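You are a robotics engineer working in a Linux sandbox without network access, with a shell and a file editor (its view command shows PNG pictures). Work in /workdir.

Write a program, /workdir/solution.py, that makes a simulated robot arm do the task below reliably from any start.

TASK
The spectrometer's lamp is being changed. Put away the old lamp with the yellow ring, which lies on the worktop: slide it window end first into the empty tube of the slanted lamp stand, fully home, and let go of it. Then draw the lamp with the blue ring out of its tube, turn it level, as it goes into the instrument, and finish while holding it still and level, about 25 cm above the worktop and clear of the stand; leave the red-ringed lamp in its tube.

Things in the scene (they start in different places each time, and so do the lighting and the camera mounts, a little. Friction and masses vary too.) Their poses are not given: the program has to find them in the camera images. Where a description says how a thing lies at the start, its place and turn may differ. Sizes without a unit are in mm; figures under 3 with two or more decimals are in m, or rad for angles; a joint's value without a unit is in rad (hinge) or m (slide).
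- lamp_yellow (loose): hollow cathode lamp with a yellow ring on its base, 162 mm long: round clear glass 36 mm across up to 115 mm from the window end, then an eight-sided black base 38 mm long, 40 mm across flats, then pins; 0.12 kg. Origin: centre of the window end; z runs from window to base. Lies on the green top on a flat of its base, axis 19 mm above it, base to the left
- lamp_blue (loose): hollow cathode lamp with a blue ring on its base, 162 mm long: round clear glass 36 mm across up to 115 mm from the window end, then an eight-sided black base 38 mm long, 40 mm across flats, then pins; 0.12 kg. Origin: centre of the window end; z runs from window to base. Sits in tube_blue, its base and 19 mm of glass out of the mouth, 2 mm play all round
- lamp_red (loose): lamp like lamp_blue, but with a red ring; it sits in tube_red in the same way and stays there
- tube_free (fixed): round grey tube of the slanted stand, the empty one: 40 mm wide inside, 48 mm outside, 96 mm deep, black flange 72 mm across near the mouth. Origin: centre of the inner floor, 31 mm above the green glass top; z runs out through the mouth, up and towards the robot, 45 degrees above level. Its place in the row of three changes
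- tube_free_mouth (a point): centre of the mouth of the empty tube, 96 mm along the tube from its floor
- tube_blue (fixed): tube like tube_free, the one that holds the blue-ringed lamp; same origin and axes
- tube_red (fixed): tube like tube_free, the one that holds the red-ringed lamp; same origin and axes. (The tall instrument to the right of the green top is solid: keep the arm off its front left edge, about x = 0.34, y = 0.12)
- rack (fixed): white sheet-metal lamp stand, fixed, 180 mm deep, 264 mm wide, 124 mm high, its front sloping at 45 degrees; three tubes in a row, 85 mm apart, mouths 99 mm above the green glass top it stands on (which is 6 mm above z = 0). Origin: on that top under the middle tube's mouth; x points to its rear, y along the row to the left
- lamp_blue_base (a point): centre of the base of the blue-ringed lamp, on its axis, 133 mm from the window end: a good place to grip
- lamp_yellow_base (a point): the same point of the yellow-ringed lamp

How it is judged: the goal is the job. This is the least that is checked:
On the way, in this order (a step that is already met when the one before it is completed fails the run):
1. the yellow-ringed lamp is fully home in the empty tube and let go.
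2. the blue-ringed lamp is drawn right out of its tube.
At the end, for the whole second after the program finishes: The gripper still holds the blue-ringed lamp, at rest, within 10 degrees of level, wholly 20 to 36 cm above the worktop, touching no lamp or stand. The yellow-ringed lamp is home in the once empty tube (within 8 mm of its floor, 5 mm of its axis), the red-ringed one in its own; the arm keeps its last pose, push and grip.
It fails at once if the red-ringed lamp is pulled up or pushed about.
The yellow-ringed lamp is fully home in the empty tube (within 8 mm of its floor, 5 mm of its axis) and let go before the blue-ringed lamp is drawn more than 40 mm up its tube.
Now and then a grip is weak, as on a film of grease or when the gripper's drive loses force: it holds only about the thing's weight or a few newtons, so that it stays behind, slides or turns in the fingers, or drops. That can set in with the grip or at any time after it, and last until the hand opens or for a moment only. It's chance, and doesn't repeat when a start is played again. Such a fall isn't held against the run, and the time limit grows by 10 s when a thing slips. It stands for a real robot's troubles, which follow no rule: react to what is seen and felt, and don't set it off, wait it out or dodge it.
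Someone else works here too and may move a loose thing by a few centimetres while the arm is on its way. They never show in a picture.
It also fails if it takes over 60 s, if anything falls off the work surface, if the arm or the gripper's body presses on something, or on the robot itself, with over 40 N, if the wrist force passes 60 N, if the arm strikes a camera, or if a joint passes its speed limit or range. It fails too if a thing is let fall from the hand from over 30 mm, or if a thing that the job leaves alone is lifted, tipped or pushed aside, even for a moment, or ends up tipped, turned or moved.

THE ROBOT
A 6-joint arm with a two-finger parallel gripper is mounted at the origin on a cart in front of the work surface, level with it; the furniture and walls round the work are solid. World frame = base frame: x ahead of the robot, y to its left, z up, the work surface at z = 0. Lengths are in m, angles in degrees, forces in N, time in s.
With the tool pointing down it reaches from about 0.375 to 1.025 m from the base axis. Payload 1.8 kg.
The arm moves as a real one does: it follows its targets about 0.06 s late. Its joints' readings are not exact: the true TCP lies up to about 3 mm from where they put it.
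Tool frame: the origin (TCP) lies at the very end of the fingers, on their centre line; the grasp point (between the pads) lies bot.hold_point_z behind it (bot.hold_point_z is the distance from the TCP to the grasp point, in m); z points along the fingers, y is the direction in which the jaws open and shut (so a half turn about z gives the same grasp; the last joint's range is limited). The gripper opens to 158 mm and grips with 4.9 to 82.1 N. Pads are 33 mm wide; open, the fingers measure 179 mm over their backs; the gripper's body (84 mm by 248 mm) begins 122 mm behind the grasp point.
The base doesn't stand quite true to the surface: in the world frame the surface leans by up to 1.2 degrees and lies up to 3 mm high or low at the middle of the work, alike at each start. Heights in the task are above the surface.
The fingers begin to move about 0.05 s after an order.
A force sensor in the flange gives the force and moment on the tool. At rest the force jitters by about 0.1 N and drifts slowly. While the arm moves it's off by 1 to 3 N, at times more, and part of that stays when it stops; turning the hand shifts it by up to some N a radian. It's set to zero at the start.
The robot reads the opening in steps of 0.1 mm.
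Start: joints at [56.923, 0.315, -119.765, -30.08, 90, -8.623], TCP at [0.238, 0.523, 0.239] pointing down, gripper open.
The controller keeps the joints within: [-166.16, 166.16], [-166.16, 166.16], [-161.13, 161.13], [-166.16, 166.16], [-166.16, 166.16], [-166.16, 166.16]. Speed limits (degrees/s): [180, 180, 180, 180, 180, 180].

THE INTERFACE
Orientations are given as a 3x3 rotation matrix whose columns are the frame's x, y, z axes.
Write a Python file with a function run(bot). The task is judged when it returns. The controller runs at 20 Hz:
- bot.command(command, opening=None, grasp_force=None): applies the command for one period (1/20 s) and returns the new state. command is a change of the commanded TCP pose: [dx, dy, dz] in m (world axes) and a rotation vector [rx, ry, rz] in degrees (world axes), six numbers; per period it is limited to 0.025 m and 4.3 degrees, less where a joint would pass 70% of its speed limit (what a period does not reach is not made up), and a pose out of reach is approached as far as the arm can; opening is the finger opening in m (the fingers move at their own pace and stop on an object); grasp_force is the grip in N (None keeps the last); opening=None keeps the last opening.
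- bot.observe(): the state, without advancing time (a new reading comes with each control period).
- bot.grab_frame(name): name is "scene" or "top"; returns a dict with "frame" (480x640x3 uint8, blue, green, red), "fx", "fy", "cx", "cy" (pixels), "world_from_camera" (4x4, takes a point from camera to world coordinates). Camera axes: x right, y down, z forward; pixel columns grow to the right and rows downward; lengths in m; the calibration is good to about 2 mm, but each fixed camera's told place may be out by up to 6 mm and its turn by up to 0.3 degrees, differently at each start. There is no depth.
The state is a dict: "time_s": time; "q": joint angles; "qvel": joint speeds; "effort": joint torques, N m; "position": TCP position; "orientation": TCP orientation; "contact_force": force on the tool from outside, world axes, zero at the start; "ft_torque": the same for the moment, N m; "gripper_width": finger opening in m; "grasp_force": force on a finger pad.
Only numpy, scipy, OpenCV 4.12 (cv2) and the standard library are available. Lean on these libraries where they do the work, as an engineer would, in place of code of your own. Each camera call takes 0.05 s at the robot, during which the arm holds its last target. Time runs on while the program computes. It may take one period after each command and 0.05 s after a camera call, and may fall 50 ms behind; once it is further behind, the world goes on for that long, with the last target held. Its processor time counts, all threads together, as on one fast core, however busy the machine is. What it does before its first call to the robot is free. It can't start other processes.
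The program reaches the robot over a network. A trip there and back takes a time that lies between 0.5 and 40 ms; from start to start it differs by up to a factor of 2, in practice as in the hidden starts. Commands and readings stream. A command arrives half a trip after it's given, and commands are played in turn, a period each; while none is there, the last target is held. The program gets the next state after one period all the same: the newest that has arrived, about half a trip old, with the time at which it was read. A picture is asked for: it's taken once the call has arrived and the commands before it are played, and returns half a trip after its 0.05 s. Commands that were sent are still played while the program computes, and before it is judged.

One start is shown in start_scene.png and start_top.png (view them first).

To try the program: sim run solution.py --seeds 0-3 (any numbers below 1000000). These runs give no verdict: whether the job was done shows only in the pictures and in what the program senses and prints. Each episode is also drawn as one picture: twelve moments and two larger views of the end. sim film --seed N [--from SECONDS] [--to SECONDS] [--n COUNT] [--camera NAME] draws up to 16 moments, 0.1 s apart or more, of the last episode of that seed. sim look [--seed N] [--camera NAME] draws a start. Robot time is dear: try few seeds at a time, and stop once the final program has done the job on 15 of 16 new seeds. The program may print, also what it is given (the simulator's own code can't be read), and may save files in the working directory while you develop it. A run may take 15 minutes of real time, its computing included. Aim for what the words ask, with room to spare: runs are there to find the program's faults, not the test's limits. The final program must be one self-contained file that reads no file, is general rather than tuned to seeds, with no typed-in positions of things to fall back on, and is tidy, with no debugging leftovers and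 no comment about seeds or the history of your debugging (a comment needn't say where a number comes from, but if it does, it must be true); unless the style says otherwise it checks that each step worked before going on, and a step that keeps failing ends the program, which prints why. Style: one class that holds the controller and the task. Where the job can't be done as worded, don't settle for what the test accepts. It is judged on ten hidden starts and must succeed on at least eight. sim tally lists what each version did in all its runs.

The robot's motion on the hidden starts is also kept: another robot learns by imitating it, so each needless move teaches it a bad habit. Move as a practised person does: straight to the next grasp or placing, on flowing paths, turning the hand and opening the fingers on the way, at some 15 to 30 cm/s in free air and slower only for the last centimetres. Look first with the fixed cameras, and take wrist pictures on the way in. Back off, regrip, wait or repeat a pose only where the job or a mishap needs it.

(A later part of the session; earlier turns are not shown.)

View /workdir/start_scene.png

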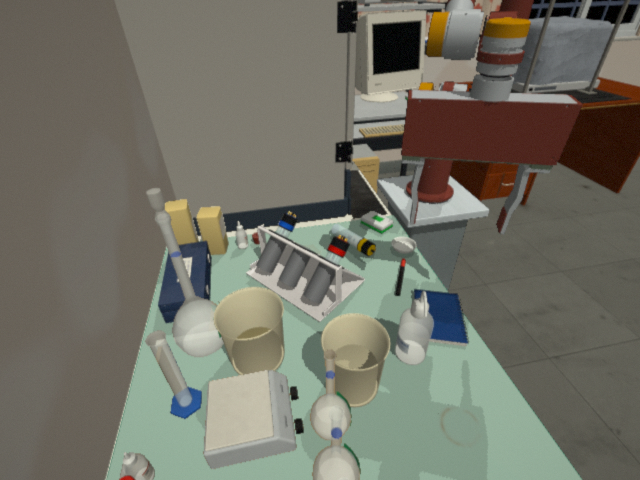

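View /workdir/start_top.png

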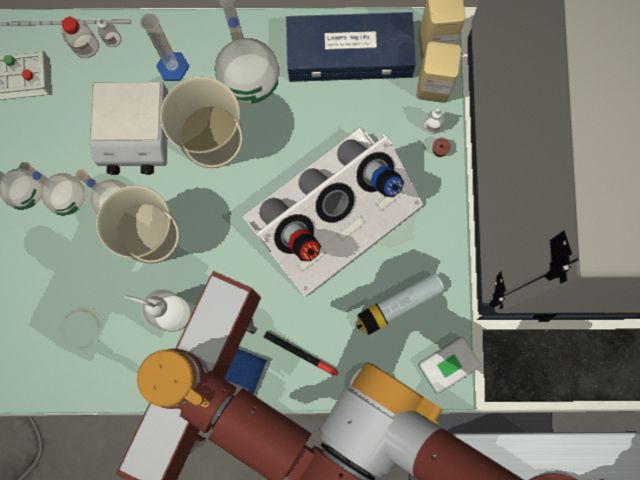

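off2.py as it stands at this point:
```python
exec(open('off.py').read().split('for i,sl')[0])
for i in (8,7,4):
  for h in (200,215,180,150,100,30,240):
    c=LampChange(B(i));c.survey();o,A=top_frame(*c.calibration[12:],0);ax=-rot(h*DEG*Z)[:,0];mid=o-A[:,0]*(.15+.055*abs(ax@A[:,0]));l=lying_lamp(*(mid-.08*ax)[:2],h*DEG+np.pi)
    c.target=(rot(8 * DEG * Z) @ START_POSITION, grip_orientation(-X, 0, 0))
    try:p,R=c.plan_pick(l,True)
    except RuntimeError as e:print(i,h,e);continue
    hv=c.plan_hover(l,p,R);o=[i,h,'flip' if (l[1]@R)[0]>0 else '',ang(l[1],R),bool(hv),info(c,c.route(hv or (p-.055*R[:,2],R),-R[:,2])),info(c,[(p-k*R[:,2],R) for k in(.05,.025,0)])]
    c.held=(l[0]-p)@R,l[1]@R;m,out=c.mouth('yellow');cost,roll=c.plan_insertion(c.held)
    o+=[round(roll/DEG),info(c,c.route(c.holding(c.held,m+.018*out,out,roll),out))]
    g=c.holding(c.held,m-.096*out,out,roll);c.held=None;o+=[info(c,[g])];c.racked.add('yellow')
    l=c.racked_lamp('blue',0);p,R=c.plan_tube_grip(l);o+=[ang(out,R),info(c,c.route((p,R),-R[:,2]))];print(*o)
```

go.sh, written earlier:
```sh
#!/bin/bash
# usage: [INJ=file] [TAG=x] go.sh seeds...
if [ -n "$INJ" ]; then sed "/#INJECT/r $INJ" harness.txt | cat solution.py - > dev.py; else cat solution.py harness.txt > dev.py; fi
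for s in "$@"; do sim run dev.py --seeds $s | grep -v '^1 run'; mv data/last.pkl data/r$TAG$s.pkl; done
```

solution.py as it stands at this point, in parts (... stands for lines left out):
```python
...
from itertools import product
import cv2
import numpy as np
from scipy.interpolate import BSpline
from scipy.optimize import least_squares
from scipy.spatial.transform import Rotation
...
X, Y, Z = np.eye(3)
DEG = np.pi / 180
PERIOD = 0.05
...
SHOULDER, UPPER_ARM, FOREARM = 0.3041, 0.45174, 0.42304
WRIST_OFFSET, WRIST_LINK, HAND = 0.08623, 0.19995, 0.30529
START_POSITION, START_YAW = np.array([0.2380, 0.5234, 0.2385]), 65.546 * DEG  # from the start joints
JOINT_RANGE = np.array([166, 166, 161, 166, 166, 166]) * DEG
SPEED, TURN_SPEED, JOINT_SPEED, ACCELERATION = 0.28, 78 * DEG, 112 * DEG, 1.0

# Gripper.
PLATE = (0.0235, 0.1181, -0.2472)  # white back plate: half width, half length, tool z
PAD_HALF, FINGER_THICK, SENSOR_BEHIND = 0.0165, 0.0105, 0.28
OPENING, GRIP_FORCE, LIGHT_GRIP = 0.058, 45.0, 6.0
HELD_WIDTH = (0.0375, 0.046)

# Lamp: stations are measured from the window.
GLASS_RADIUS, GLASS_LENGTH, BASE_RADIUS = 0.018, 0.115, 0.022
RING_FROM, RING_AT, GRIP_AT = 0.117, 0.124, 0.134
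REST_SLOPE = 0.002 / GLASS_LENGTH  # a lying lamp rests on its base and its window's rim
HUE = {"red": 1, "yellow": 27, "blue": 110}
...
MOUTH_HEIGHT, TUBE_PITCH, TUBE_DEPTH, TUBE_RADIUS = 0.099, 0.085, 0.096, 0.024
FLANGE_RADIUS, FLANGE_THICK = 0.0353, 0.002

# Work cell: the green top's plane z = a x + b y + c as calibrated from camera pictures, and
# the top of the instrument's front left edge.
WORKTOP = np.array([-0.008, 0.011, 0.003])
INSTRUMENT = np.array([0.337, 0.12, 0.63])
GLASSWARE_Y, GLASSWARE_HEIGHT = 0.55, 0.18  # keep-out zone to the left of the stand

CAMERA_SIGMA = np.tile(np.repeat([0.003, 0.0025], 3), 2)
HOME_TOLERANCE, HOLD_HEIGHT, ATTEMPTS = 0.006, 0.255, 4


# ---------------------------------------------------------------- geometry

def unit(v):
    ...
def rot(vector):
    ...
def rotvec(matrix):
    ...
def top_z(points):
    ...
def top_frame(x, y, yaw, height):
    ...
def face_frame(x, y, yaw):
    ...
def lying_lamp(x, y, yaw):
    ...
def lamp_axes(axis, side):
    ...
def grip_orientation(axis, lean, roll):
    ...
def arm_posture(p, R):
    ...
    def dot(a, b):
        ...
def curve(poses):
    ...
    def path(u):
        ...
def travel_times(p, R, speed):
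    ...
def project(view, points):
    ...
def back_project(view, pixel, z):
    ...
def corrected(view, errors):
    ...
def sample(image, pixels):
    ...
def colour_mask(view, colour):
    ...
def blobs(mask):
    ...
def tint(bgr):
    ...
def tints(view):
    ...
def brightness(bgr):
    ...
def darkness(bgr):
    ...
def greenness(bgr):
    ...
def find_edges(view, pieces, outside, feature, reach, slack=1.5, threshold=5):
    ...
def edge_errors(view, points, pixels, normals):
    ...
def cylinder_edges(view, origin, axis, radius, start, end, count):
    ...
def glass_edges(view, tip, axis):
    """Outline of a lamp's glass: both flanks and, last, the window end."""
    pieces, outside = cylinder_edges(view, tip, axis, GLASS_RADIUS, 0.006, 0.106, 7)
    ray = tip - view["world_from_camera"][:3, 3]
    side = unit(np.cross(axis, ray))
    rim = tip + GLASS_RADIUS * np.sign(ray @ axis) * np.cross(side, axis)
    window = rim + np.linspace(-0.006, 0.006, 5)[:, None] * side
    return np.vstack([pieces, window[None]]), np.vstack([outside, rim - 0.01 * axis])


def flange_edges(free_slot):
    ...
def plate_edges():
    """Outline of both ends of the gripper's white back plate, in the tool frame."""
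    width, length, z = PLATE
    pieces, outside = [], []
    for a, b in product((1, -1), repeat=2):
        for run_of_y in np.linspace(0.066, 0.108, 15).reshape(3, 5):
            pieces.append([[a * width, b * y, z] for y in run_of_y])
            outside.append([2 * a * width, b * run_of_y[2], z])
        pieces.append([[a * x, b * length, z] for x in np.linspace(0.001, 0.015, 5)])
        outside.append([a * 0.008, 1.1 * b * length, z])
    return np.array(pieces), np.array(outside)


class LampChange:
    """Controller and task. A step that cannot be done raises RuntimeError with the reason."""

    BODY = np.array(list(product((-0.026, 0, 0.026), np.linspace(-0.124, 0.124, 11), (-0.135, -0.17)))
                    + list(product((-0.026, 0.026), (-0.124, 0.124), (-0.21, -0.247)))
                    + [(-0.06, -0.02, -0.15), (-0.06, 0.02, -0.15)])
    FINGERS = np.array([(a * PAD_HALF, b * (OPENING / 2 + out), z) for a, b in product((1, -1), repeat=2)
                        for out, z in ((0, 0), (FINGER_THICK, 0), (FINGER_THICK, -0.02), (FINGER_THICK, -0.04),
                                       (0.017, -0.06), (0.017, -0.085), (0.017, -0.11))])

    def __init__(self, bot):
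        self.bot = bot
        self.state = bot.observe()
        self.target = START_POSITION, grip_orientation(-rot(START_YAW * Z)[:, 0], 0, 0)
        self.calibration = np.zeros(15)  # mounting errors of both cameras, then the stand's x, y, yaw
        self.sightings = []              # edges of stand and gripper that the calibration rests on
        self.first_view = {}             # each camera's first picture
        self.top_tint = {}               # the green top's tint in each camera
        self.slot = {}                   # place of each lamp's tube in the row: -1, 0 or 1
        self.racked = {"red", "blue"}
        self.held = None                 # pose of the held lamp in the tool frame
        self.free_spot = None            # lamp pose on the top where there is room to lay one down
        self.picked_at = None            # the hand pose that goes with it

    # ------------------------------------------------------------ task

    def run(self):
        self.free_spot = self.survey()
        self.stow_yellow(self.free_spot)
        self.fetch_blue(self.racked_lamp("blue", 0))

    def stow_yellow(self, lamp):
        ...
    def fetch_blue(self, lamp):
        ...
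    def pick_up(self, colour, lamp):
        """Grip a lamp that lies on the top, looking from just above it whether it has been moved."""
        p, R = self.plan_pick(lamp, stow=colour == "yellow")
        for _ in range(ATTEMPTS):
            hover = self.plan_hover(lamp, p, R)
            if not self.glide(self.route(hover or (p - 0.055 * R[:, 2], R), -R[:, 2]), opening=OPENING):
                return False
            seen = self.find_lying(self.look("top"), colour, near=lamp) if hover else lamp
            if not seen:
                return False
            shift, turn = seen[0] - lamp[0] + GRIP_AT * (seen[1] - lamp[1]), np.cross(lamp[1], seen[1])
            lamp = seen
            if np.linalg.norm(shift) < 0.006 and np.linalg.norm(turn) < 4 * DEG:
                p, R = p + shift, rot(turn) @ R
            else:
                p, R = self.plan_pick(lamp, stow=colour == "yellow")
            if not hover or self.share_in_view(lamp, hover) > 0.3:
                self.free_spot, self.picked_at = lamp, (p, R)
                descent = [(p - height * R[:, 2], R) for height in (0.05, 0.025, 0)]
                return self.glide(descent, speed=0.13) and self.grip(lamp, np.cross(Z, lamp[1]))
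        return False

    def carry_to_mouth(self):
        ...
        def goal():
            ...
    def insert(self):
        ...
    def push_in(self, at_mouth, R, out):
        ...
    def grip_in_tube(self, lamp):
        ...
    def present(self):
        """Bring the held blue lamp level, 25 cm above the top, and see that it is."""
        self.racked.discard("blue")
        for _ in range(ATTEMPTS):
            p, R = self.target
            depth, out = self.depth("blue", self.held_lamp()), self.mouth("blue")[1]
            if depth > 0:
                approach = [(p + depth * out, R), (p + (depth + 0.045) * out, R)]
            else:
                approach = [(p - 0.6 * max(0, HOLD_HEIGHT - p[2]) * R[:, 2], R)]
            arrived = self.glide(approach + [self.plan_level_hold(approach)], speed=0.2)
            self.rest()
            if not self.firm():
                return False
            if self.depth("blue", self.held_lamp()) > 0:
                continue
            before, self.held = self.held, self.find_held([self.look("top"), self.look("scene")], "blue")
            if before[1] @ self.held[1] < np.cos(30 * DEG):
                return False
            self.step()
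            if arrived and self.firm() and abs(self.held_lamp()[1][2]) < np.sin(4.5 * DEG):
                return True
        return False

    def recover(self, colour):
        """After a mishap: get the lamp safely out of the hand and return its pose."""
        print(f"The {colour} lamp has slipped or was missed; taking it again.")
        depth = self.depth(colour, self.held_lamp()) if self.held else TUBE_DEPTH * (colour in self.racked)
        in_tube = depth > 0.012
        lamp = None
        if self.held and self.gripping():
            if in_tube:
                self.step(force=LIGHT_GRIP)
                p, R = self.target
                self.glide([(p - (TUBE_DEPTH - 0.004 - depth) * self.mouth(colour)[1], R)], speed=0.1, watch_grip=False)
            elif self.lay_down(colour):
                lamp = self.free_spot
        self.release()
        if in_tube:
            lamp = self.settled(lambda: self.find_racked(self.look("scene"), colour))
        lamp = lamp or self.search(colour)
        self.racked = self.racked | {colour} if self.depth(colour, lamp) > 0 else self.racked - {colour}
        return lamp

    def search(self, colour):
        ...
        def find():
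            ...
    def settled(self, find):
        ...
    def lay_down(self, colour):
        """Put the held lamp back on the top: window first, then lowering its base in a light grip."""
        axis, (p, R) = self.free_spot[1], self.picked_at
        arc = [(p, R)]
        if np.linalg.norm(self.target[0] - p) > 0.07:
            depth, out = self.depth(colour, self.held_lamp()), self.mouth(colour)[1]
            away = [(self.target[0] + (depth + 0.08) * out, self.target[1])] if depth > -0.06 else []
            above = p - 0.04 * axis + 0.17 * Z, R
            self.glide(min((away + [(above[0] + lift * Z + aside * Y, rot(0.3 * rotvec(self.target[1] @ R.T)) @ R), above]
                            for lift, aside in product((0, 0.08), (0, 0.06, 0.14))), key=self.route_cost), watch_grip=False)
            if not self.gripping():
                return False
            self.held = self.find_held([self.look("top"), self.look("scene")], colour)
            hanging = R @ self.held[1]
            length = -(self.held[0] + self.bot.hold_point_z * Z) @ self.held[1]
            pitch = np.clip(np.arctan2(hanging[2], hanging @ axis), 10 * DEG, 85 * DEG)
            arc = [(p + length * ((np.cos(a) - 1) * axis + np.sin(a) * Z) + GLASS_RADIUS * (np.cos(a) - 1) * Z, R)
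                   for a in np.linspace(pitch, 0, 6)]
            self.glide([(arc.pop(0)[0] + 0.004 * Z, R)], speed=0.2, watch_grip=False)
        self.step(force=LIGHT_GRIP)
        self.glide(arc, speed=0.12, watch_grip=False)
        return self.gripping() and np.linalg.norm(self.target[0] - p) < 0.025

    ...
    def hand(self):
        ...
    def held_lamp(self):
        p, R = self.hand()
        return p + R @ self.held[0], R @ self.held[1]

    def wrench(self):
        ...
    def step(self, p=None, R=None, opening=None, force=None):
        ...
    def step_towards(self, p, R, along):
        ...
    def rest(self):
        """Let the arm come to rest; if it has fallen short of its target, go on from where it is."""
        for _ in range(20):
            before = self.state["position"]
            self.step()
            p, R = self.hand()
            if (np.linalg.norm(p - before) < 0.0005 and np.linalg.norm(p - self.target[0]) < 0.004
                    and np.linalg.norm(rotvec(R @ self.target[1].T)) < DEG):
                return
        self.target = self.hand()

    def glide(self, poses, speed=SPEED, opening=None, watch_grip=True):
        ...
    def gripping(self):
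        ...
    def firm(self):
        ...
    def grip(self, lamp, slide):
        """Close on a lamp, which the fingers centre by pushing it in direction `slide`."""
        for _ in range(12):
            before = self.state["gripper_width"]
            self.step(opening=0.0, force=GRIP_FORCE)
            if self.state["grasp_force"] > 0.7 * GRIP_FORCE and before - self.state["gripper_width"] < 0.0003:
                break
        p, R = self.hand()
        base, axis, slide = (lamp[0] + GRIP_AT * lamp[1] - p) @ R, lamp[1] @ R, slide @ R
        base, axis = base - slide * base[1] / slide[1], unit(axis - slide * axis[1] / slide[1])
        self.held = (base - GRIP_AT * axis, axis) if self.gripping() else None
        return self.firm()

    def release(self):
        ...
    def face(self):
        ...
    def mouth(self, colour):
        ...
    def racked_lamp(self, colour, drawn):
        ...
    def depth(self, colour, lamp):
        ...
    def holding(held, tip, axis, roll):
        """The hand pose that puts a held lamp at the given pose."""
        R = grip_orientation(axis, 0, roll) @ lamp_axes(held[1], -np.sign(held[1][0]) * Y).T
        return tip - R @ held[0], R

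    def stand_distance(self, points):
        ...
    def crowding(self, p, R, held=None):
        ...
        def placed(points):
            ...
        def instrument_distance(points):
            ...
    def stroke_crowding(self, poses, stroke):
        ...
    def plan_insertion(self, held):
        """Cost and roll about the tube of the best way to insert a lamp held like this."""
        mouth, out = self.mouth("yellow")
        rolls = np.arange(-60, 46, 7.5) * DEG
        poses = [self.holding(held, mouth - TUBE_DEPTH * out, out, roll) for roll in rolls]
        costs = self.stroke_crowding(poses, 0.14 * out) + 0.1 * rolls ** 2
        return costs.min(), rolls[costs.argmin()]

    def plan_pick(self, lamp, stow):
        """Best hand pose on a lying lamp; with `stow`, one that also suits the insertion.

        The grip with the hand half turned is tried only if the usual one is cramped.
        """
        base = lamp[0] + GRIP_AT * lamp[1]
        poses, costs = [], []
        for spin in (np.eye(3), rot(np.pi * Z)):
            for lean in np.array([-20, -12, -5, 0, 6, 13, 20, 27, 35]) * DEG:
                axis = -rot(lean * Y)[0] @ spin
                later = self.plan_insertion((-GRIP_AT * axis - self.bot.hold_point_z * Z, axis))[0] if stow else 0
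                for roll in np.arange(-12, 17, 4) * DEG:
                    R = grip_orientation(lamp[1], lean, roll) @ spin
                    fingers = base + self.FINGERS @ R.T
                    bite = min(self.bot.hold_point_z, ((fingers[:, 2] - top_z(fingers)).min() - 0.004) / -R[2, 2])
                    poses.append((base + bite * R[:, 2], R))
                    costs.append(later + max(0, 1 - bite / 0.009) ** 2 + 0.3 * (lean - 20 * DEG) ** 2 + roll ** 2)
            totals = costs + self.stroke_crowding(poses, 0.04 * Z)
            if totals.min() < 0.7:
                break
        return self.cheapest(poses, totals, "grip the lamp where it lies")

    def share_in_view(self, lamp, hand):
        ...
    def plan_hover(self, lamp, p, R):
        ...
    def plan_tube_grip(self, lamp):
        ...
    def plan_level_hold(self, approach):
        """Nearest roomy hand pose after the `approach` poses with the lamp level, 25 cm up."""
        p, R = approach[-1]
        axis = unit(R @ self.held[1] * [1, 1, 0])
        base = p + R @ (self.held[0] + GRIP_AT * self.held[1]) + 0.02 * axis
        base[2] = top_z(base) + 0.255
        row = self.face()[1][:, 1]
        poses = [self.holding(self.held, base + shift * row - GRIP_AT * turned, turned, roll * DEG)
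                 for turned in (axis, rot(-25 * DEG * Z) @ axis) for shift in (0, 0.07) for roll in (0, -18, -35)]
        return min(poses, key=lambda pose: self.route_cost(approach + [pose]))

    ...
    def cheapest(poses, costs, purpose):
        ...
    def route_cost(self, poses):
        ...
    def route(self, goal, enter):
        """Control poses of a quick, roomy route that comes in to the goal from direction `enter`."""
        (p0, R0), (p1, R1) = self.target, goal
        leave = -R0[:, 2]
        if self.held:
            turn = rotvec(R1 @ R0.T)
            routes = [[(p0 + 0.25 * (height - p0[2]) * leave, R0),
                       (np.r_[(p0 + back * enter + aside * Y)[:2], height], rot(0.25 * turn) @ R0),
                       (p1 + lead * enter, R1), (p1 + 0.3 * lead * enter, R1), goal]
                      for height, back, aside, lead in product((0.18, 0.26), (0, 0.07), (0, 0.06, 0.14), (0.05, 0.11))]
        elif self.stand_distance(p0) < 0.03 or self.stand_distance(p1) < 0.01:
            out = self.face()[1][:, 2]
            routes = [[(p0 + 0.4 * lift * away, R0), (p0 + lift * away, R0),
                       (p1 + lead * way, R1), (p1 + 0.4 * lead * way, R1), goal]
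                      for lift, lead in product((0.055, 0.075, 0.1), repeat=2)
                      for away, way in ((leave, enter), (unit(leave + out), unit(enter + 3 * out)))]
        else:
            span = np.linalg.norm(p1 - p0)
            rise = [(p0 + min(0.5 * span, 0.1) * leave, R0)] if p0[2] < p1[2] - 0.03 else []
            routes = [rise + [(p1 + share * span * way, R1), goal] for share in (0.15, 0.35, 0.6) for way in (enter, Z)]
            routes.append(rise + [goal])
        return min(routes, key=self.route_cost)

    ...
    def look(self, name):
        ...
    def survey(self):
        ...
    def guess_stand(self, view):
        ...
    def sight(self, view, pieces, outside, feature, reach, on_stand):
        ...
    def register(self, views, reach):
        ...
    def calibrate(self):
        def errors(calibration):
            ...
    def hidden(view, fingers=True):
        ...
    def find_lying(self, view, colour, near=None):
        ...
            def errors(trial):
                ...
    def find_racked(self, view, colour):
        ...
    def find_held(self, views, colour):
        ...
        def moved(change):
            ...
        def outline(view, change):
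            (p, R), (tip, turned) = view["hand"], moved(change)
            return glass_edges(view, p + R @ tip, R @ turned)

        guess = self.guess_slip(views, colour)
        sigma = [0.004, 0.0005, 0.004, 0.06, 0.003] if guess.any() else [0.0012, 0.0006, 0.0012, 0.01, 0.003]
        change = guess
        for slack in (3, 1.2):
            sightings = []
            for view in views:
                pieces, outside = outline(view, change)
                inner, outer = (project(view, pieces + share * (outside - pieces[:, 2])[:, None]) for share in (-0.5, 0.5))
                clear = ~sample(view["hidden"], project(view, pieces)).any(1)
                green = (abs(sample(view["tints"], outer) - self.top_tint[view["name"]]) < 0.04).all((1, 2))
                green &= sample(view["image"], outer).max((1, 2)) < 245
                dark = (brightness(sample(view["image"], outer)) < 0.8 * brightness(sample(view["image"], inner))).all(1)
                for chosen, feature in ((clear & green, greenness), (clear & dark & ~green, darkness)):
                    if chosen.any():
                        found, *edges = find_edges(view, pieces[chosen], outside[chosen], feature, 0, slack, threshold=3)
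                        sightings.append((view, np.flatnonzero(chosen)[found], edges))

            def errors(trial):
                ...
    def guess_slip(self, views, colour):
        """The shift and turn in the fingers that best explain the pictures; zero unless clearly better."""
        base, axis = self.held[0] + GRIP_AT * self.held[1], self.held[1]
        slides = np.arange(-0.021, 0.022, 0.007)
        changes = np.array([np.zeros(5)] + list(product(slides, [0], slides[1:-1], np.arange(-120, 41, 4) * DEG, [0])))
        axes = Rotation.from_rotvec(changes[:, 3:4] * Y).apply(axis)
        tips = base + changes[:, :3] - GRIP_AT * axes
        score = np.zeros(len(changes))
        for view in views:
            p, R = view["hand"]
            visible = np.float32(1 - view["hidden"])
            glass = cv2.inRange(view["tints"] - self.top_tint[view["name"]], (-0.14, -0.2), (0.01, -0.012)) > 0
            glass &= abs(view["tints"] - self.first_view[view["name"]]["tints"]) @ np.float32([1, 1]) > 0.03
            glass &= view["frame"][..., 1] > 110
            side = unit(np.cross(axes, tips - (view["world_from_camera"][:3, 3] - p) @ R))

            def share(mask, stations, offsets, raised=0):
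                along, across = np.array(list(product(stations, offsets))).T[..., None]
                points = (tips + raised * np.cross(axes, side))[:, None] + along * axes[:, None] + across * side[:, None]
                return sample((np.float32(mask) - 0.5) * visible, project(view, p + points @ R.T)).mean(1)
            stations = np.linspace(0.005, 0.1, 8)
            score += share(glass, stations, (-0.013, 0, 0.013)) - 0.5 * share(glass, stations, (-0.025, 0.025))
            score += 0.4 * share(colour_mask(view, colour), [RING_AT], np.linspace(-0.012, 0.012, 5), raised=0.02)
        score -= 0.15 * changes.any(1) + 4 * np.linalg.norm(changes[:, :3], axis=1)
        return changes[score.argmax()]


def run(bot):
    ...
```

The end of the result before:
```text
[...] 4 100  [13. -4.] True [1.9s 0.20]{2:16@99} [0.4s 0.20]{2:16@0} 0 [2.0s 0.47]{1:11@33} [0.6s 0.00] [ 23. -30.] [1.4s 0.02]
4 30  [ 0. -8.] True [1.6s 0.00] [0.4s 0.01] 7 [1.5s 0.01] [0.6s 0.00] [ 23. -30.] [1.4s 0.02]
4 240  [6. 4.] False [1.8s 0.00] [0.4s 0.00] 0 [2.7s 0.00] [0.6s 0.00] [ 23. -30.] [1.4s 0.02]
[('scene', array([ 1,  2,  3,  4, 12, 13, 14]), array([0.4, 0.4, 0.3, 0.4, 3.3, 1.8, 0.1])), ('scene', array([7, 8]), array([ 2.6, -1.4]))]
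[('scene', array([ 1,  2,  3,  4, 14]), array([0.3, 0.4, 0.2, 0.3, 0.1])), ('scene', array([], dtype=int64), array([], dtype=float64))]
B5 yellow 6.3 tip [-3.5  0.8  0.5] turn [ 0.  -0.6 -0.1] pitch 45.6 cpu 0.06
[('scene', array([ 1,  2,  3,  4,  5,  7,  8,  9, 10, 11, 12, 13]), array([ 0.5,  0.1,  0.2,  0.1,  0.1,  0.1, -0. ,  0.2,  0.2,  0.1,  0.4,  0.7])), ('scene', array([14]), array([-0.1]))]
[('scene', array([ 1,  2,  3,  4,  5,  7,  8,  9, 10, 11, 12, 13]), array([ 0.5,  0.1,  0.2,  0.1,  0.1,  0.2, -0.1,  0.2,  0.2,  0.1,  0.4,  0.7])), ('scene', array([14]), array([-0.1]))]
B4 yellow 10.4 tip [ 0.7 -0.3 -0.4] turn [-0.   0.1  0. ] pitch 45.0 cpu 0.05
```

```bash
cd /workdir; python3 - <<'E'
exec(open('p.py').read())
rep("lamp_axes(held[1], -np.sign(held[1][0]) * Y).T","lamp_axes(held[1], Y).T")
rep("rolls = np.arange(-60, 46, 7.5) * DEG","rolls = np.arange(-45, 1, 7.5) * DEG")
rep("The grip with the hand half turned is tried only if the usual one is cramped.","Where a square grip is cramped the hand comes in askew, and the closing fingers turn the lamp.")
rep("for spin in (np.eye(3), rot(np.pi * Z)):","for skews in ((0,), (-16 * DEG, 16 * DEG)):")
rep("[0] @ spin","[0]")
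rep("for roll in np.arange(-12, 17, 4) * DEG:","for skew, roll in product(skews, np.arange(-12, 17, 4) * DEG):")
rep("grip_orientation(lamp[1], lean, roll) @ spin","grip_orientation(rot(skew * Z) @ lamp[1], lean, roll)")
rep("+ 0.3 * (lean - 20 * DEG) ** 2 + roll ** 2)","\n                                 + 0.3 * (lean - 20 * DEG) ** 2 + roll ** 2 + abs(skew))")
s=s.replace(" \n","\n")
rep('''                for chosen, feature in ((clear & green''','''                seen = []
                for chosen, feature in ((clear & green''')
rep('''                        sightings.append((view, np.flatnonzero(chosen)[found], edges))
''','''                        seen.append((view, np.flatnonzero(chosen)[found], edges))
                flanks = [index // FLANK_PIECES for _, which, _ in seen for index in which]
                if min(flanks.count(0), flanks.count(1)) >= 3:  # one flank alone gives a biased fit
                    sightings += seen
''')
rep("0.006, 0.106, 7)","0.006, 0.106, FLANK_PIECES)")
rep("CAMERA_SIGMA =","FLANK_PIECES = 7\nCAMERA_SIGMA =")
save()
E
OMP_NUM_THREADS=1 python3 off2.py | cut -c1-150 | grep -E '^. (200|215|180)'; OMP_NUM_THREADS=1 python3 off.py | cut -c1-150; source mk.sh; mk D "blue and z>.235" 6 .0401; INJ=injC.txt TAG=C ./go.sh 8;  INJ=injD.txt TAG=D ./go.sh 5
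```

```text
8 200  [-5.  2.] False [2.6s 0.00] [0.4s 0.02] -7 [2.5s 0.02] [0.6s 0.00] [ 23. -30.] [1.4s 0.68]{5:1@5}
8 215  [-5. -2.] False [1.9s 0.00] [0.4s 0.00] 0 [5.1s 1.94]{0:7@21}{1:-8@19}{7:3@28} [0.6s 0.00] [ 23. -30.] [1.4s 0.59]{5:1@5}
8 180  [-20.   4.] False [2.6s 0.00] [0.4s 0.01] 0 [2.4s 0.01] [0.6s 0.00] [ 23. -30.] [1.5s 0.02]
7 200  [-5.  2.] False [2.6s 0.07] [0.4s 0.07] -15 [2.8s 0.65]{0:6@95} [0.6s 0.68]{0:6@11}{4:13@99} [ 61. -46.] [1.9s 1.21]{0:9@0}{4:13@0}{5:0@4}
7 215  [-5. -2.] False [1.9s 0.00] [0.4s 0.00] -22 [5.3s 2.89]{0:7@19}{1:-9@17}{7:-12@24} [0.6s 0.04] [ 61. -46.] [1.9s 0.49]{5:1@0}
7 180  [-5. -0.] True [2.5s 0.39]{2:11@99} [0.4s 0.42]{2:11@99} -22 [2.6s 0.42]{2:11@0} [0.6s 0.08] [ 61. -46.] [1.8s 0.05]
4 200  [ 3. 12.] False [2.6s 0.00] [0.4s 0.10] 0 [2.6s 0.10] [0.6s 1.07]{4:0@99} [ 23. -30.] [1.5s 1.57]{4:0@0}{5:1@1}
4 215  [4. 9.] False [1.9s 0.12]{6:68@99} [0.4s 0.12]{6:68@0} 0 [5.0s 4.38]{7:-19@24} [0.6s 0.00] [ 23. -30.] [1.5s 0.59]{5:1@2}
4 180  [ 0. 16.] False [2.5s 0.01] [0.4s 0.11] 0 [2.4s 0.11] [0.6s 0.01] [ 23. -30.] [1.4s 0.02]
0 0.13 0 1 [0.43  0.285] [20.  0.] bite 11.5 [1.9s 0.01] [0.4s 0.06] -15 [1.9s 0.01] [0.6s 0.00] [30.  0.] [1.1s 0.00] [1.1s 0.00] [0.379 0.384 0.249]
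1 0.13 1 -1 [0.467 0.183] [13.  0.] bite 11.5 [1.5s 0.00] [0.4s 0.00] 0 [1.7s 0.01] [0.6s 0.00] [ 23. -30.] [1.4s 0.00] [1.1s 0.00] [0.468 0.211 0.248
2 0.13 1 0 [0.47  0.217] [20. -0.] bite 11.4 [1.6s 0.00] [0.4s 0.00] -7 [1.8s 0.00] [0.6s 0.00] [ 52. -45.] [1.5s 0.07] [1.2s 0.07] [0.441 0.24  0.251
3 0.13 -1 0 [0.42  0.153] [0. 4.] bite 11.5 [2.1s 0.00] [0.4s 0.00] -15 [2.5s 0.30]{1:15@23} [0.6s 0.00] [15. -0.] [1.1s 0.00] [1.1s 0.00] [0.385 0.30
4 0.12 1 -1 [0.45  0.274] [20.  0.] bite 11.5 [1.7s 0.00] [0.4s 0.00] 0 [1.9s 0.00] [0.6s 0.00] [ 23. -30.] [1.4s 0.00] [1.1s 0.00] [0.489 0.232 0.248
5 0.12 0 1 [0.55  0.162] [35. -0.] bite 8.3 [1.6s 0.00] [0.4s 0.00] 0 [1.9s 0.00] [0.6s 0.00] [30.  0.] [1.1s 0.00] [1.1s 0.00] [0.346 0.45  0.25 ] 0.
6 0.12 0 -1 [0.381 0.213] [6. 8.] bite 9.4 [1.9s 0.00] [0.4s 0.00] -7 [2.2s 0.00] [0.6s 0.00] [ 15. -30.] [1.1s 0.00] [1.1s 0.03] [0.452 0.205 0.248] 
7 0.12 -1 0 [0.399 0.236] [13.  4.] bite 10.3 [1.8s 0.00] [0.4s 0.00] -30 [2.1s 0.00] [0.6s 0.00] [ 60. -45.] [1.5s 0.00] [1.2s 0.00] [0.427 0.282 0.2
8 0.13 0 -1 [0.418 0.199] [20.  0.] bite 11.4 [1.6s 0.00] [0.4s 0.00] -7 [1.9s 0.00] [0.6s 0.00] [ 23. -30.] [1.1s 0.00] [1.1s 0.00] [0.468 0.225 0.24
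9 0.13 1 -1 [0.49  0.191] [ 6. 12.] bite 6.8 [1.9s 0.00] [0.4s 0.05] 0 [2.3s 0.05] [0.6s 0.00] [ 53. -45.] [1.7s 0.10] [1.2s 0.10] [0.488 0.242 0.251]
10 0.12 0 -1 [0.431 0.203] [20. -0.] bite 11.4 [1.6s 0.00] [0.4s 0.00] 0 [1.8s 0.00] [0.6s 0.00] [ 60. -45.] [1.6s 0.00] [1.2s 0.00] [0.434 0.3   0.25
11 0.12 -1 1 [0.417 0.239] [6. 8.] bite 9.5 [1.8s 0.00] [0.4s 0.01] -30 [2.1s 0.01] [0.6s 0.00] [30.  0.] [1.3s 0.00] [1.1s 0.00] [0.372 0.374 0.249] 
12 0.13 1 -1 [0.436 0.294] [13.  0.] bite 11.5 [1.7s 0.00] [0.4s 0.00] 0 [1.8s 0.00] [0.6s 0.00] [  7. -30.] [1.4s 0.00] [1.1s 0.08] [0.492 0.206 0.24
13 0.13 1 0 [0.437 0.319] [ 6. -0.] bite 11.5 [1.8s 0.00] [0.4s 0.00] 0 [2.0s 0.00] [0.6s 0.00] [ 60. -45.] [1.7s 0.00] [1.2s 0.00] [0.471 0.306 0.253
14 0.13 0 -1 [0.438 0.253] [20. -0.] bite 11.4 [1.6s 0.00] [0.4s 0.00] -22 [1.9s 0.00] [0.6s 0.00] [  8. -30.] [1.1s 0.00] [1.2s 0.05] [0.466 0.236 0.
15 0.13 0 1 [0.516 0.212] [13.  8.] bite 7.7 [1.8s 0.00] [0.4s 0.04] -7 [2.0s 0.04] [0.6s 0.01] [30.  0.] [1.1s 0.00] [1.1s 0.00] [0.402 0.393 0.249] 
2 0.12 -1 1 [0.47  0.217] [0. 8.] bite 10.8 [1.6s 0.00] [0.4s 0.00] -30 [2.3s 0.14]{0:21@77} [0.6s 0.15]{0:23@0}{4:13@99} [15.  0.] [1.3s 0.15]{4:13@0
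2 0.13 0 -1 [0.47  0.217] [20. -0.] bite 11.4 [1.6s 0.00] [0.4s 0.00] -22 [1.9s 0.00] [0.6s 0.00] [  8. -30.] [1.1s 0.07] [1.2s 0.17]{0:20@48} [0.446 
14 0.13 -1 0 [0.438 0.253] [6. 0.] bite 11.5 [1.6s 0.00] [0.4s 0.00] -30 [2.0s 0.08] [0.6s 0.04] [ 53. -45.] [1.5s 0.07] [1.2s 0.07] [0.46  0.25  0.25
seed 8: ran (36.71 s, 0.64 s of it while the program computed)
  peaks (forces smoothed over 0.04 s; joint_speed as a share of its limit): {'wrist_N': 21.52, 'joint_speed': 0.63}; upsets: ['lamp_yellow was moved 16 mm at 1.9 s']
  printed:
     0.13- 0.13 find_lying (array([0.4181, 0.199 , 0.0198]), array([-0.7305,  0.6823,  0.0307])) w=157.9
     2.49- 2.49 find_lying (array([0.4275, 0.2117, 0.0199]), array([-0.7305,  0.6822,  0.0307])) w=58.0
     0.13- 3.88 pick_up True w=39.8
    inject at 4.825
     3.88- 5.97 carry_to_mouth False w=0.5
    The yellow lamp has slipped or was missed; taking it again.
     6.40- 6.40 find_lying None w=57.6
     6.40- 6.40 find_racked None w=57.6
     6.63- 6.63 find_lying None w=58.0
     6.63- 6.63 find_racked None w=58.0
     8.71- 8.71 find_lying (array([0.2832, 0.2459, 0.0214]), array([0.937 , 0.3489, 0.0137])) w=58.0
     9.01- 9.01 find_lying (array([0.2831, 0.2462, 0.0214]), array([0.9376, 0.3475, 0.0137])) w=58.0
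     5.97- 9.01 recover (array([0.2831, 0.2462, 0.0214]), array([0.9376, 0.3475, 0.0137])) w=58.0
     9.01-13.47 pick_up True w=46.0
    16.62-16.62 guess_slip [-0.      0.     -0.     -0.3491  0.    ] w=46.0
    16.62-16.62 find_held (array([0.1299, 0.    , 0.0236]), array([-0.9584,  0.0003, -0.2855])) w=46.0
    13.47-16.62 carry_to_mouth False w=46.0
    The yellow lamp has slipped or was missed; taking it again.
    17.65-17.65 guess_slip [ 0.014   0.     -0.      0.6981  0.    ] w=40.0
    17.65-17.65 find_held (array([ 0.142 ,  0.0001, -0.0589]), array([-0.9416,  0.0007,  0.3368])) w=40.0
    16.62-20.55 lay_down True w=40.9
    16.62-20.75 recover (array([0.2831, 0.2462, 0.0214]), array([0.9376, 0.3475, 0.0137])) w=55.8
    20.75-22.90 pick_up True w=40.3
    26.95-26.95 guess_slip [ 0.007  0.    -0.     0.     0.   ] w=40.3
    26.95-26.95 find_held (array([ 0.1401,  0.0001, -0.0287]), array([-0.9938, -0.0003,  0.1108])) w=40.3
    22.90-27.61 carry_to_mouth True w=40.3
    27.61-28.36 push_in (np.float64(-0.0018358337045631546), array([ 0.0042, -0.0131, -0.0055])) w=40.3
    28.66-30.36 push_in (np.float64(0.09325571727742794), array([0.0002, 0.0064, 0.0044])) w=40.3
    27.61-30.36 insert True w=40.3
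    30.63-30.63 find_racked None w=57.5
    30.63-33.23 grip_in_tube True w=39.8
    35.33-35.33 find_held (array([0.0824, 0.0007, 0.0945]), array([-0.6109, -0.0002, -0.7917])) w=39.8
    33.23-35.38 present True w=39.8
    {'blue': -1, 'red': 1, 'yellow': 0}
seed 8 drawn, picture: /workdir/pics/film_39_8.png
seed 5: ran (21.54 s, 0.54 s of it while the program computed)
  peaks (forces smoothed over 0.04 s; joint_speed as a share of its limit): {'wrist_N': 7.21, 'joint_speed': 0.6}
  printed:
     0.12- 0.12 find_lying (array([0.5503, 0.162 , 0.0184]), array([-0.8468,  0.531 ,  0.03  ])) w=157.9
     2.47- 2.47 find_lying (array([0.5503, 0.1617, 0.0184]), array([-0.8435,  0.5362,  0.03  ])) w=58.0
     0.12- 3.77 pick_up True w=40.0
     6.35- 6.35 find_held (array([0.1097, 0.    , 0.0687]), array([-0.819 ,  0.    , -0.5738])) w=40.0
     3.77- 6.35 carry_to_mouth True w=40.0
     6.35- 8.56 push_in (np.float64(0.09336002378706584), array([ 0.006 , -0.0112, -0.0016])) w=40.0
     6.35- 8.56 insert True w=40.0
     8.78- 8.78 find_racked (array([0.5601, 0.4994, 0.0365]), array([-0.5877, -0.4175,  0.693 ])) w=56.5
     8.78-10.72 grip_in_tube True w=39.8
    inject at 12.025
    10.72-12.57 present False w=4.3
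    The blue lamp has slipped or was missed; taking it again.
    12.95-12.95 find_lying None w=57.0
    12.95-12.95 find_racked None w=57.0
    13.17-13.17 find_lying None w=58.0
    13.17-13.17 find_racked None w=58.0
    14.68-14.68 find_lying (array([0.3271, 0.3446, 0.0222]), array([-0.9988, -0.0417,  0.0249])) w=58.0
    14.97-14.97 find_lying (array([0.3271, 0.3447, 0.0222]), array([-0.9987, -0.0448,  0.0249])) w=58.0
    12.57-14.97 recover (array([0.3271, 0.3447, 0.0222]), array([-0.9987, -0.0448,  0.0249])) w=58.0
    16.78-16.78 find_lying (array([0.327 , 0.3445, 0.0222]), array([-0.9988, -0.0413,  0.0249])) w=58.0
    14.97-18.08 pick_up True w=40.4
    20.18-20.18 guess_slip [ 0.007   0.     -0.014  -0.0698  0.    ] w=40.4
    20.18-20.18 find_held (array([ 0.1386,  0.    , -0.002 ]), array([-0.9847,  0.    , -0.1743])) w=40.4
    18.08-20.23 present True w=40.4
    {'blue': 1, 'red': -1, 'yellow': 0}
seed 5 drawn, picture: /workdir/pics/film_40_5.png
```

```bash
cd /workdir; python3 ov.py C8 D5
```

View /workdir/z1.png

View /workdir/pics/film_40_5.png

```text
C8 yellow 16.6 tip [-47.3  -1.    8.3] turn [ -0.  -21.3  -0. ] pitch 66.8 cpu 0.04
C8 yellow 17.6 tip [66.  22.2  4.7] turn [ 0.  31.5 -0. ] pitch 20.4 cpu 0.04
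C8 yellow 26.9 tip [ 6.5  0.5 -6.5] turn [0.  1.8 0. ] pitch 42.3 cpu 0.05
C8 blue 35.3 tip [1.6 0.6 1.3] turn [-0.   0.2  0. ] pitch -0.2 cpu 0.04
D5 yellow 6.3 tip [0. 0. 0.] turn [0. 0. 0.] pitch 45.0 cpu 0.04
D5 blue 20.1 tip [ 5.8 -4.3  1.8] turn [ 0. -4.  0.] pitch 4.0 cpu 0.03
```

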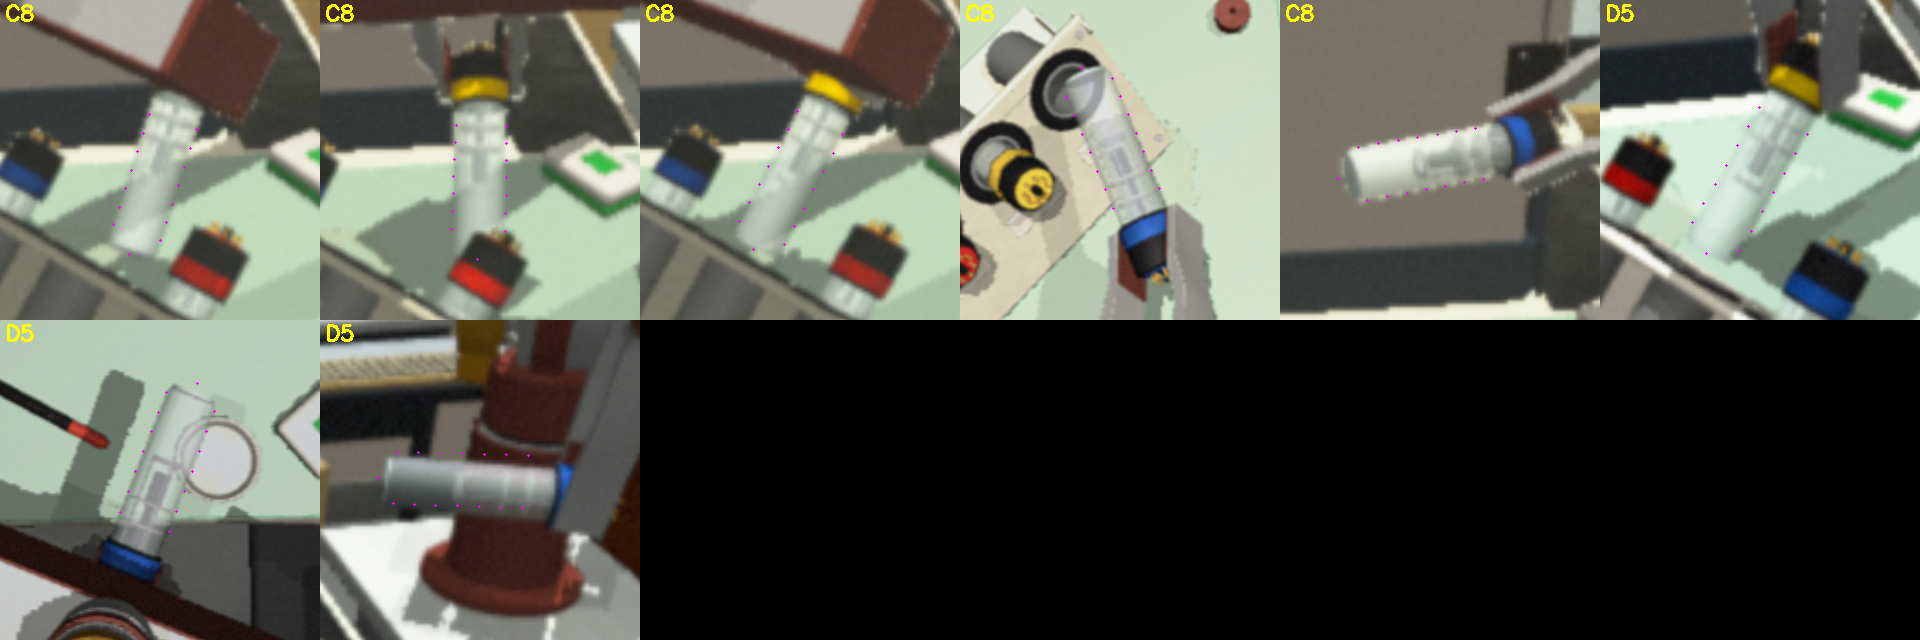

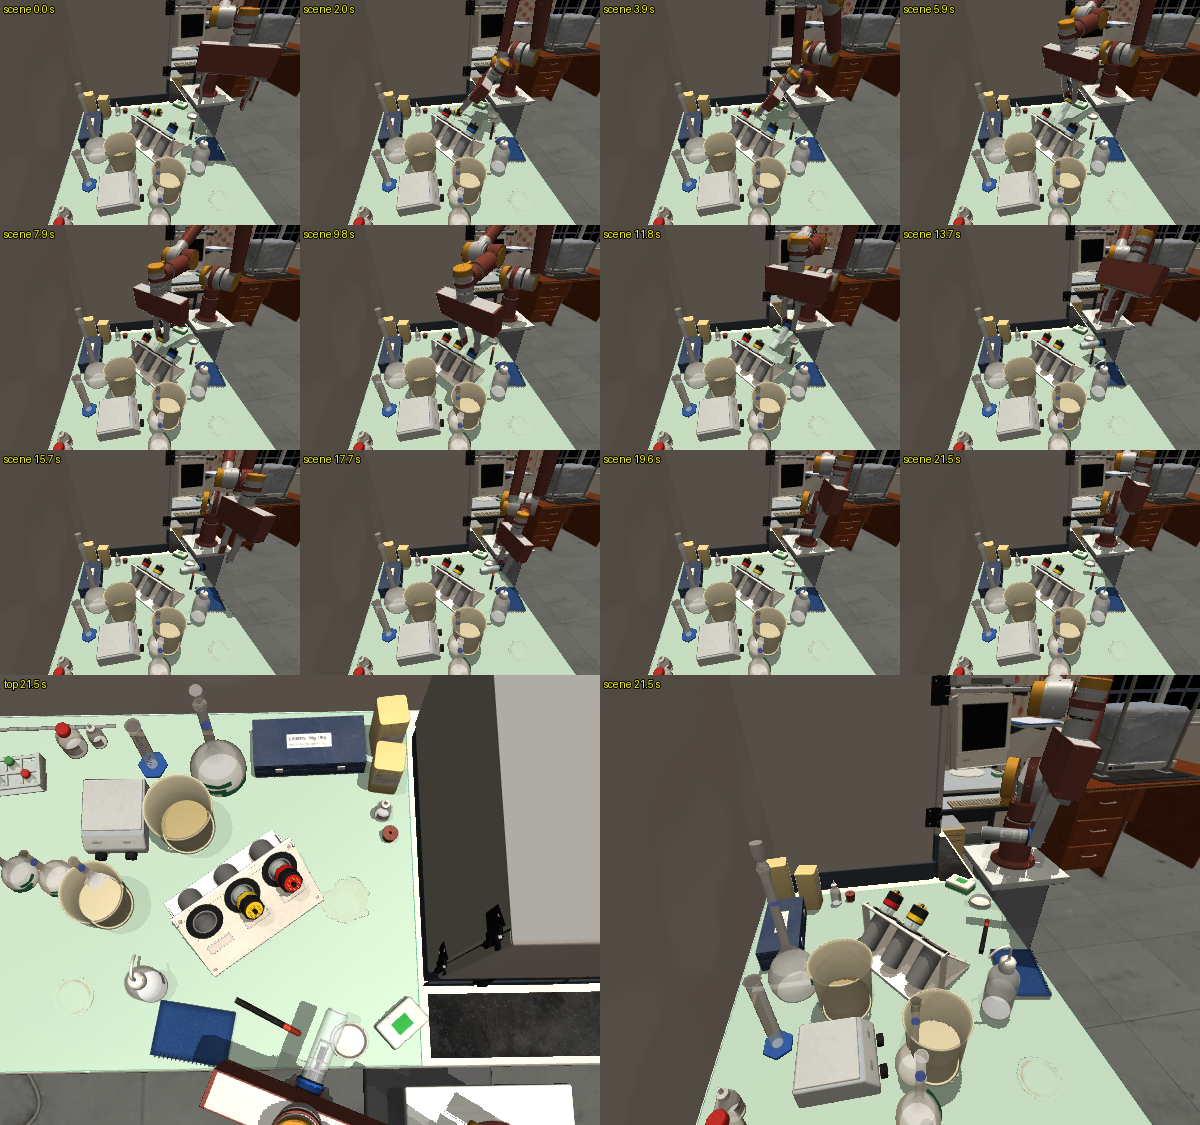

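```bash
cd /workdir; python3 - <<'E'
exec(open('p.py').read())
rep("score += 0.4 * share","score += 0.25 * share")
rep("np.arange(-120, 41, 4)","np.arange(-120, 61, 4)")
rep("HELD_WIDTH = (0.0375, 0.046)","HELD_WIDTH = (0.0375, 0.0442)")
between('''        for _ in range(12):
            before''','''        p, R = self.hand()
        base, axis, slide''','''        for attempt in range(ATTEMPTS):
            for _ in range(3 if attempt else 0):  # wedged across its corners: ease off so it can turn
                self.step(opening=OPENING - 0.004)
            for _ in range(12):
                before = self.state["gripper_width"]
                self.step(opening=0.0, force=GRIP_FORCE)
                if self.state["grasp_force"] > 0.7 * GRIP_FORCE and before - self.state["gripper_width"] < 0.0003:
                    break
            if self.state["gripper_width"] < HELD_WIDTH[1]:
                break
''')
between("        self.free_spot = None ","\n    # ------------------------------------------------------------ task",'''        self.picks = []                  # lamp pose and hand pose of each pick from the top
''')
rep('''        self.free_spot = self.survey()
        self.stow_yellow(self.free_spot)''','''        self.stow_yellow(self.survey())''')
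rep("self.free_spot, self.picked_at = lamp, (p, R)","self.picks.append((lamp, (p, R)))")
rep('''            elif self.lay_down(colour):
                lamp = self.free_spot''','''            else:
                lamp = self.lay_down(colour)''')
rep('''then lowering its base in a light grip."""
        axis, (p, R) = self.free_spot[1], self.picked_at
''','''then lowering its base in a light grip.

        It goes where it was just lifted from, or else where the yellow lamp lay at the start.
        Returns its pose, or None if it was lost on the way.
        """
        spot, (p, R) = self.picks[-1]
''')
rep('''> 0.07:
            depth, out''','''> 0.07:
            spot, (p, R) = self.picks[0]
            axis = spot[1]
            depth, out''')
rep("product((0, 0.08), (0, 0.06, 0.14))","product((0, 0.08, 0.16), (0, 0.06, 0.14))")
rep("return self.gripping() and np.linalg.norm(self.target[0] - p) < 0.025","return spot if self.gripping() and np.linalg.norm(self.target[0] - p) < 0.025 else None")
rep('''(0.05, 0.11))]
''','''(0.05, 0.11))]
            routes += [[(p0 + 0.5 * (0.3 - p0[2]) * leave, R0), (np.r_[(p0 + aside * Y)[:2], 0.3], R0),
                        (p1 + 0.12 * enter, R1), (p1 + 0.04 * enter, R1), goal] for aside in (0, 0.12)]
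''')
between('''        p, R = approach[-1]''','''        base[2] =''','''        mouth, out = self.mouth("blue")
        axis = unit(self.target[1] @ self.held[1] * [1, 1, 0])
        base = mouth + 0.2 * out
''')
rep("top_z(base) + 0.255","top_z(base) + HOLD_HEIGHT")
save()
E
source mk.sh; mk E "not blue and z>.17" 3 .0400; mk F "blue and z>.24" 3 .0400; mk G "blue and z>.15" 9 .042
cat > injH.txt <<'E'
    class P:
        hold_point_z=bot.hold_point_z;n=0;grab_frame=staticmethod(bot.grab_frame);observe=staticmethod(bot.observe)
        def command(s,d,opening=None,grasp_force=None):
            z=c.state['position'][2];blue='yellow' in c.racked
            if c.held and z>.15 and s.n==blue:s.n+=1;grasp_force=4.9;print('inject',c.state['time_s'])
            return bot.command(d,opening=opening,grasp_force=grasp_force)
    c.bot=P()
E
(INJ=injE.txt TAG=E ./go.sh 10;  INJ=injF.txt TAG=F ./go.sh 0; INJ=injG.txt TAG=G ./go.sh 15; INJ=injH.txt TAG=H ./go.sh 13) | grep -v -e find_lying -e printed | cut -c1-170
```

```text
seed 10: ran (14.41 s, 0.29 s of it while the program computed)
  peaks (forces smoothed over 0.04 s; joint_speed as a share of its limit): {'wrist_N': 9.47, 'joint_speed': 0.62}
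     0.13- 3.78 pick_up True w=39.8
    inject at 4.7333
     6.22- 6.22 find_held (array([0.1264, 0.0003, 0.0344]), array([-0.9396, -0.0003, -0.3423])) w=39.8
     3.78- 6.22 carry_to_mouth True w=39.8
     6.22- 8.43 push_in (np.float64(0.0932280031945244), array([-0.0037, -0.0045, -0.0055])) w=39.8
     6.22- 8.43 insert True w=39.8
     8.66- 8.66 find_racked (array([0.5518, 0.4904, 0.0365]), array([-0.5992, -0.4004,  0.6933])) w=56.8
     8.66-11.01 grip_in_tube True w=39.8
    13.04-13.04 find_held (array([ 0.0653, -0.0002,  0.1059]), array([-0.4945,  0.0002, -0.8692])) w=39.8
    11.01-13.09 present True w=39.8
    {'blue': -1, 'red': 1, 'yellow': 0}
seed 10 drawn, picture: /workdir/pics/film_41_10.png
seed 0: ran (14.77 s, 0.33 s of it while the program computed)
  peaks (forces smoothed over 0.04 s; joint_speed as a share of its limit): {'wrist_N': 12.95, 'joint_speed': 0.6}
     0.14- 4.08 pick_up True w=40.0
     6.69- 6.69 find_held (array([ 0.1255, -0.0006,  0.036 ]), array([-0.9373,  0.0014, -0.3484])) w=40.0
     4.08- 6.69 carry_to_mouth True w=40.0
     6.69- 9.11 push_in (np.float64(0.094935340331376), array([ 0.0142, -0.0054,  0.0091])) w=40.0
     6.69- 9.11 insert True w=40.0
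     9.39- 9.39 find_racked (array([0.5953, 0.4209, 0.0361]), array([-0.6095, -0.384 ,  0.6935])) w=57.6
     9.39-11.29 grip_in_tube True w=39.8
    inject at 12.6917
    13.40-13.40 find_held (array([ 0.1143, -0.0003,  0.0568]), array([-0.8602,  0.0011, -0.51  ])) w=39.8
    11.29-13.45 present True w=39.8
    {'blue': 1, 'red': -1, 'yellow': 0}
seed 0 drawn, picture: /workdir/pics/film_42_0.png
seed 15: ran (19.29 s, 0.38 s of it while the program computed)
  peaks (forces smoothed over 0.04 s; joint_speed as a share of its limit): {'wrist_N': 10.17, 'joint_speed': 0.59}
     0.13- 4.03 pick_up True w=40.9
     6.67- 6.67 find_held (array([0.1304, 0.0001, 0.0225]), array([-0.974 ,  0.0002, -0.2265])) w=40.9
     4.03- 6.67 carry_to_mouth True w=40.9
     6.67- 9.43 push_in (np.float64(0.09932324723245352), array([ 0.0124, -0.0111,  0.0044])) w=40.9
     6.67- 9.43 insert True w=40.9
     9.65- 9.65 find_racked None w=56.9
     9.65-11.50 grip_in_tube True w=39.8
    inject at 12.05
    11.50-13.25 present False w=0.5
    The blue lamp has slipped or was missed; taking it again.
    13.62-13.62 find_racked (array([0.5696, 0.5006, 0.0414]), array([-0.6066, -0.3888,  0.6935])) w=56.6
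    13.83-13.83 find_racked (array([0.5702, 0.501 , 0.0407]), array([-0.6066, -0.3888,  0.6935])) w=58.0
    13.25-13.83 recover (array([0.5702, 0.501 , 0.0407]), array([-0.6066, -0.3888,  0.6935])) w=58.0
    13.83-16.03 grip_in_tube True w=41.0
    17.93-17.93 guess_slip [ 0.014   0.     -0.007  -0.0698  0.    ] w=41.0
    17.93-17.93 find_held (array([ 0.105 , -0.0003,  0.0707]), array([-0.7677,  0.0001, -0.6408])) w=41.0
    16.03-17.98 present True w=41.0
    {'blue': 1, 'red': -1, 'yellow': 0}
seed 15 drawn, picture: /workdir/pics/film_43_15.png
seed 13: ran (31.45 s, 0.46 s of it while the program computed)
  peaks (forces smoothed over 0.04 s; joint_speed as a share of its limit): {'wrist_N': 10.23, 'joint_speed': 0.62}; upsets: ['lamp_yellow was moved 32 mm at 1.3 s']
     0.14- 4.21 pick_up True w=39.8
    inject 5.0583
     4.21- 5.71 carry_to_mouth False w=40.0
    The yellow lamp has slipped or was missed; taking it again.
     6.86- 6.86 find_held (array([0.1306, 0.0001, 0.0187]), array([-0.9747, -0.0004, -0.2236])) w=40.0
     5.71- 9.11 lay_down (array([0.4207, 0.2923, 0.0208]), array([-0.4693,  0.8825,  0.0309])) w=40.0
     5.71- 9.31 recover (array([0.4207, 0.2923, 0.0208]), array([-0.4693,  0.8825,  0.0309])) w=55.6
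     9.31-11.58 pick_up True w=39.8
    14.18-14.18 find_held (array([0.1306, 0.0008, 0.0168]), array([-0.9759, -0.0008, -0.2183])) w=39.8
    11.58-14.18 carry_to_mouth True w=39.8
    14.18-16.55 push_in (np.float64(0.0936989042778724), array([0.0058, 0.0032, 0.0066])) w=39.8
    14.18-16.55 insert True w=39.8
    16.82-16.82 find_racked (array([0.5826, 0.4979, 0.0378]), array([-0.5891, -0.4155,  0.693 ])) w=57.5
    16.82-19.27 grip_in_tube True w=39.8
    inject 19.825
    19.27-20.43 present False w=40.2
    The blue lamp has slipped or was missed; taking it again.
    22.88-22.88 find_held (array([ 0.0648, -0.0013,  0.1052]), array([-0.4939,  0.0006, -0.8695])) w=40.1
    20.43-25.43 lay_down (array([0.4207, 0.2923, 0.0208]), array([-0.4693,  0.8825,  0.0309])) w=40.0
    20.43-25.63 recover (array([0.4207, 0.2923, 0.0208]), array([-0.4693,  0.8825,  0.0309])) w=55.6
    25.63-27.93 pick_up True w=39.8
    30.07-30.07 find_held (array([0.1312, 0.    , 0.0191]), array([-0.9748,  0.    , -0.2231])) w=39.8
    27.93-30.12 present True w=39.8
    {'blue': 0, 'red': -1, 'yellow': 1}
seed 13 drawn, picture: /workdir/pics/film_44_13.png
```

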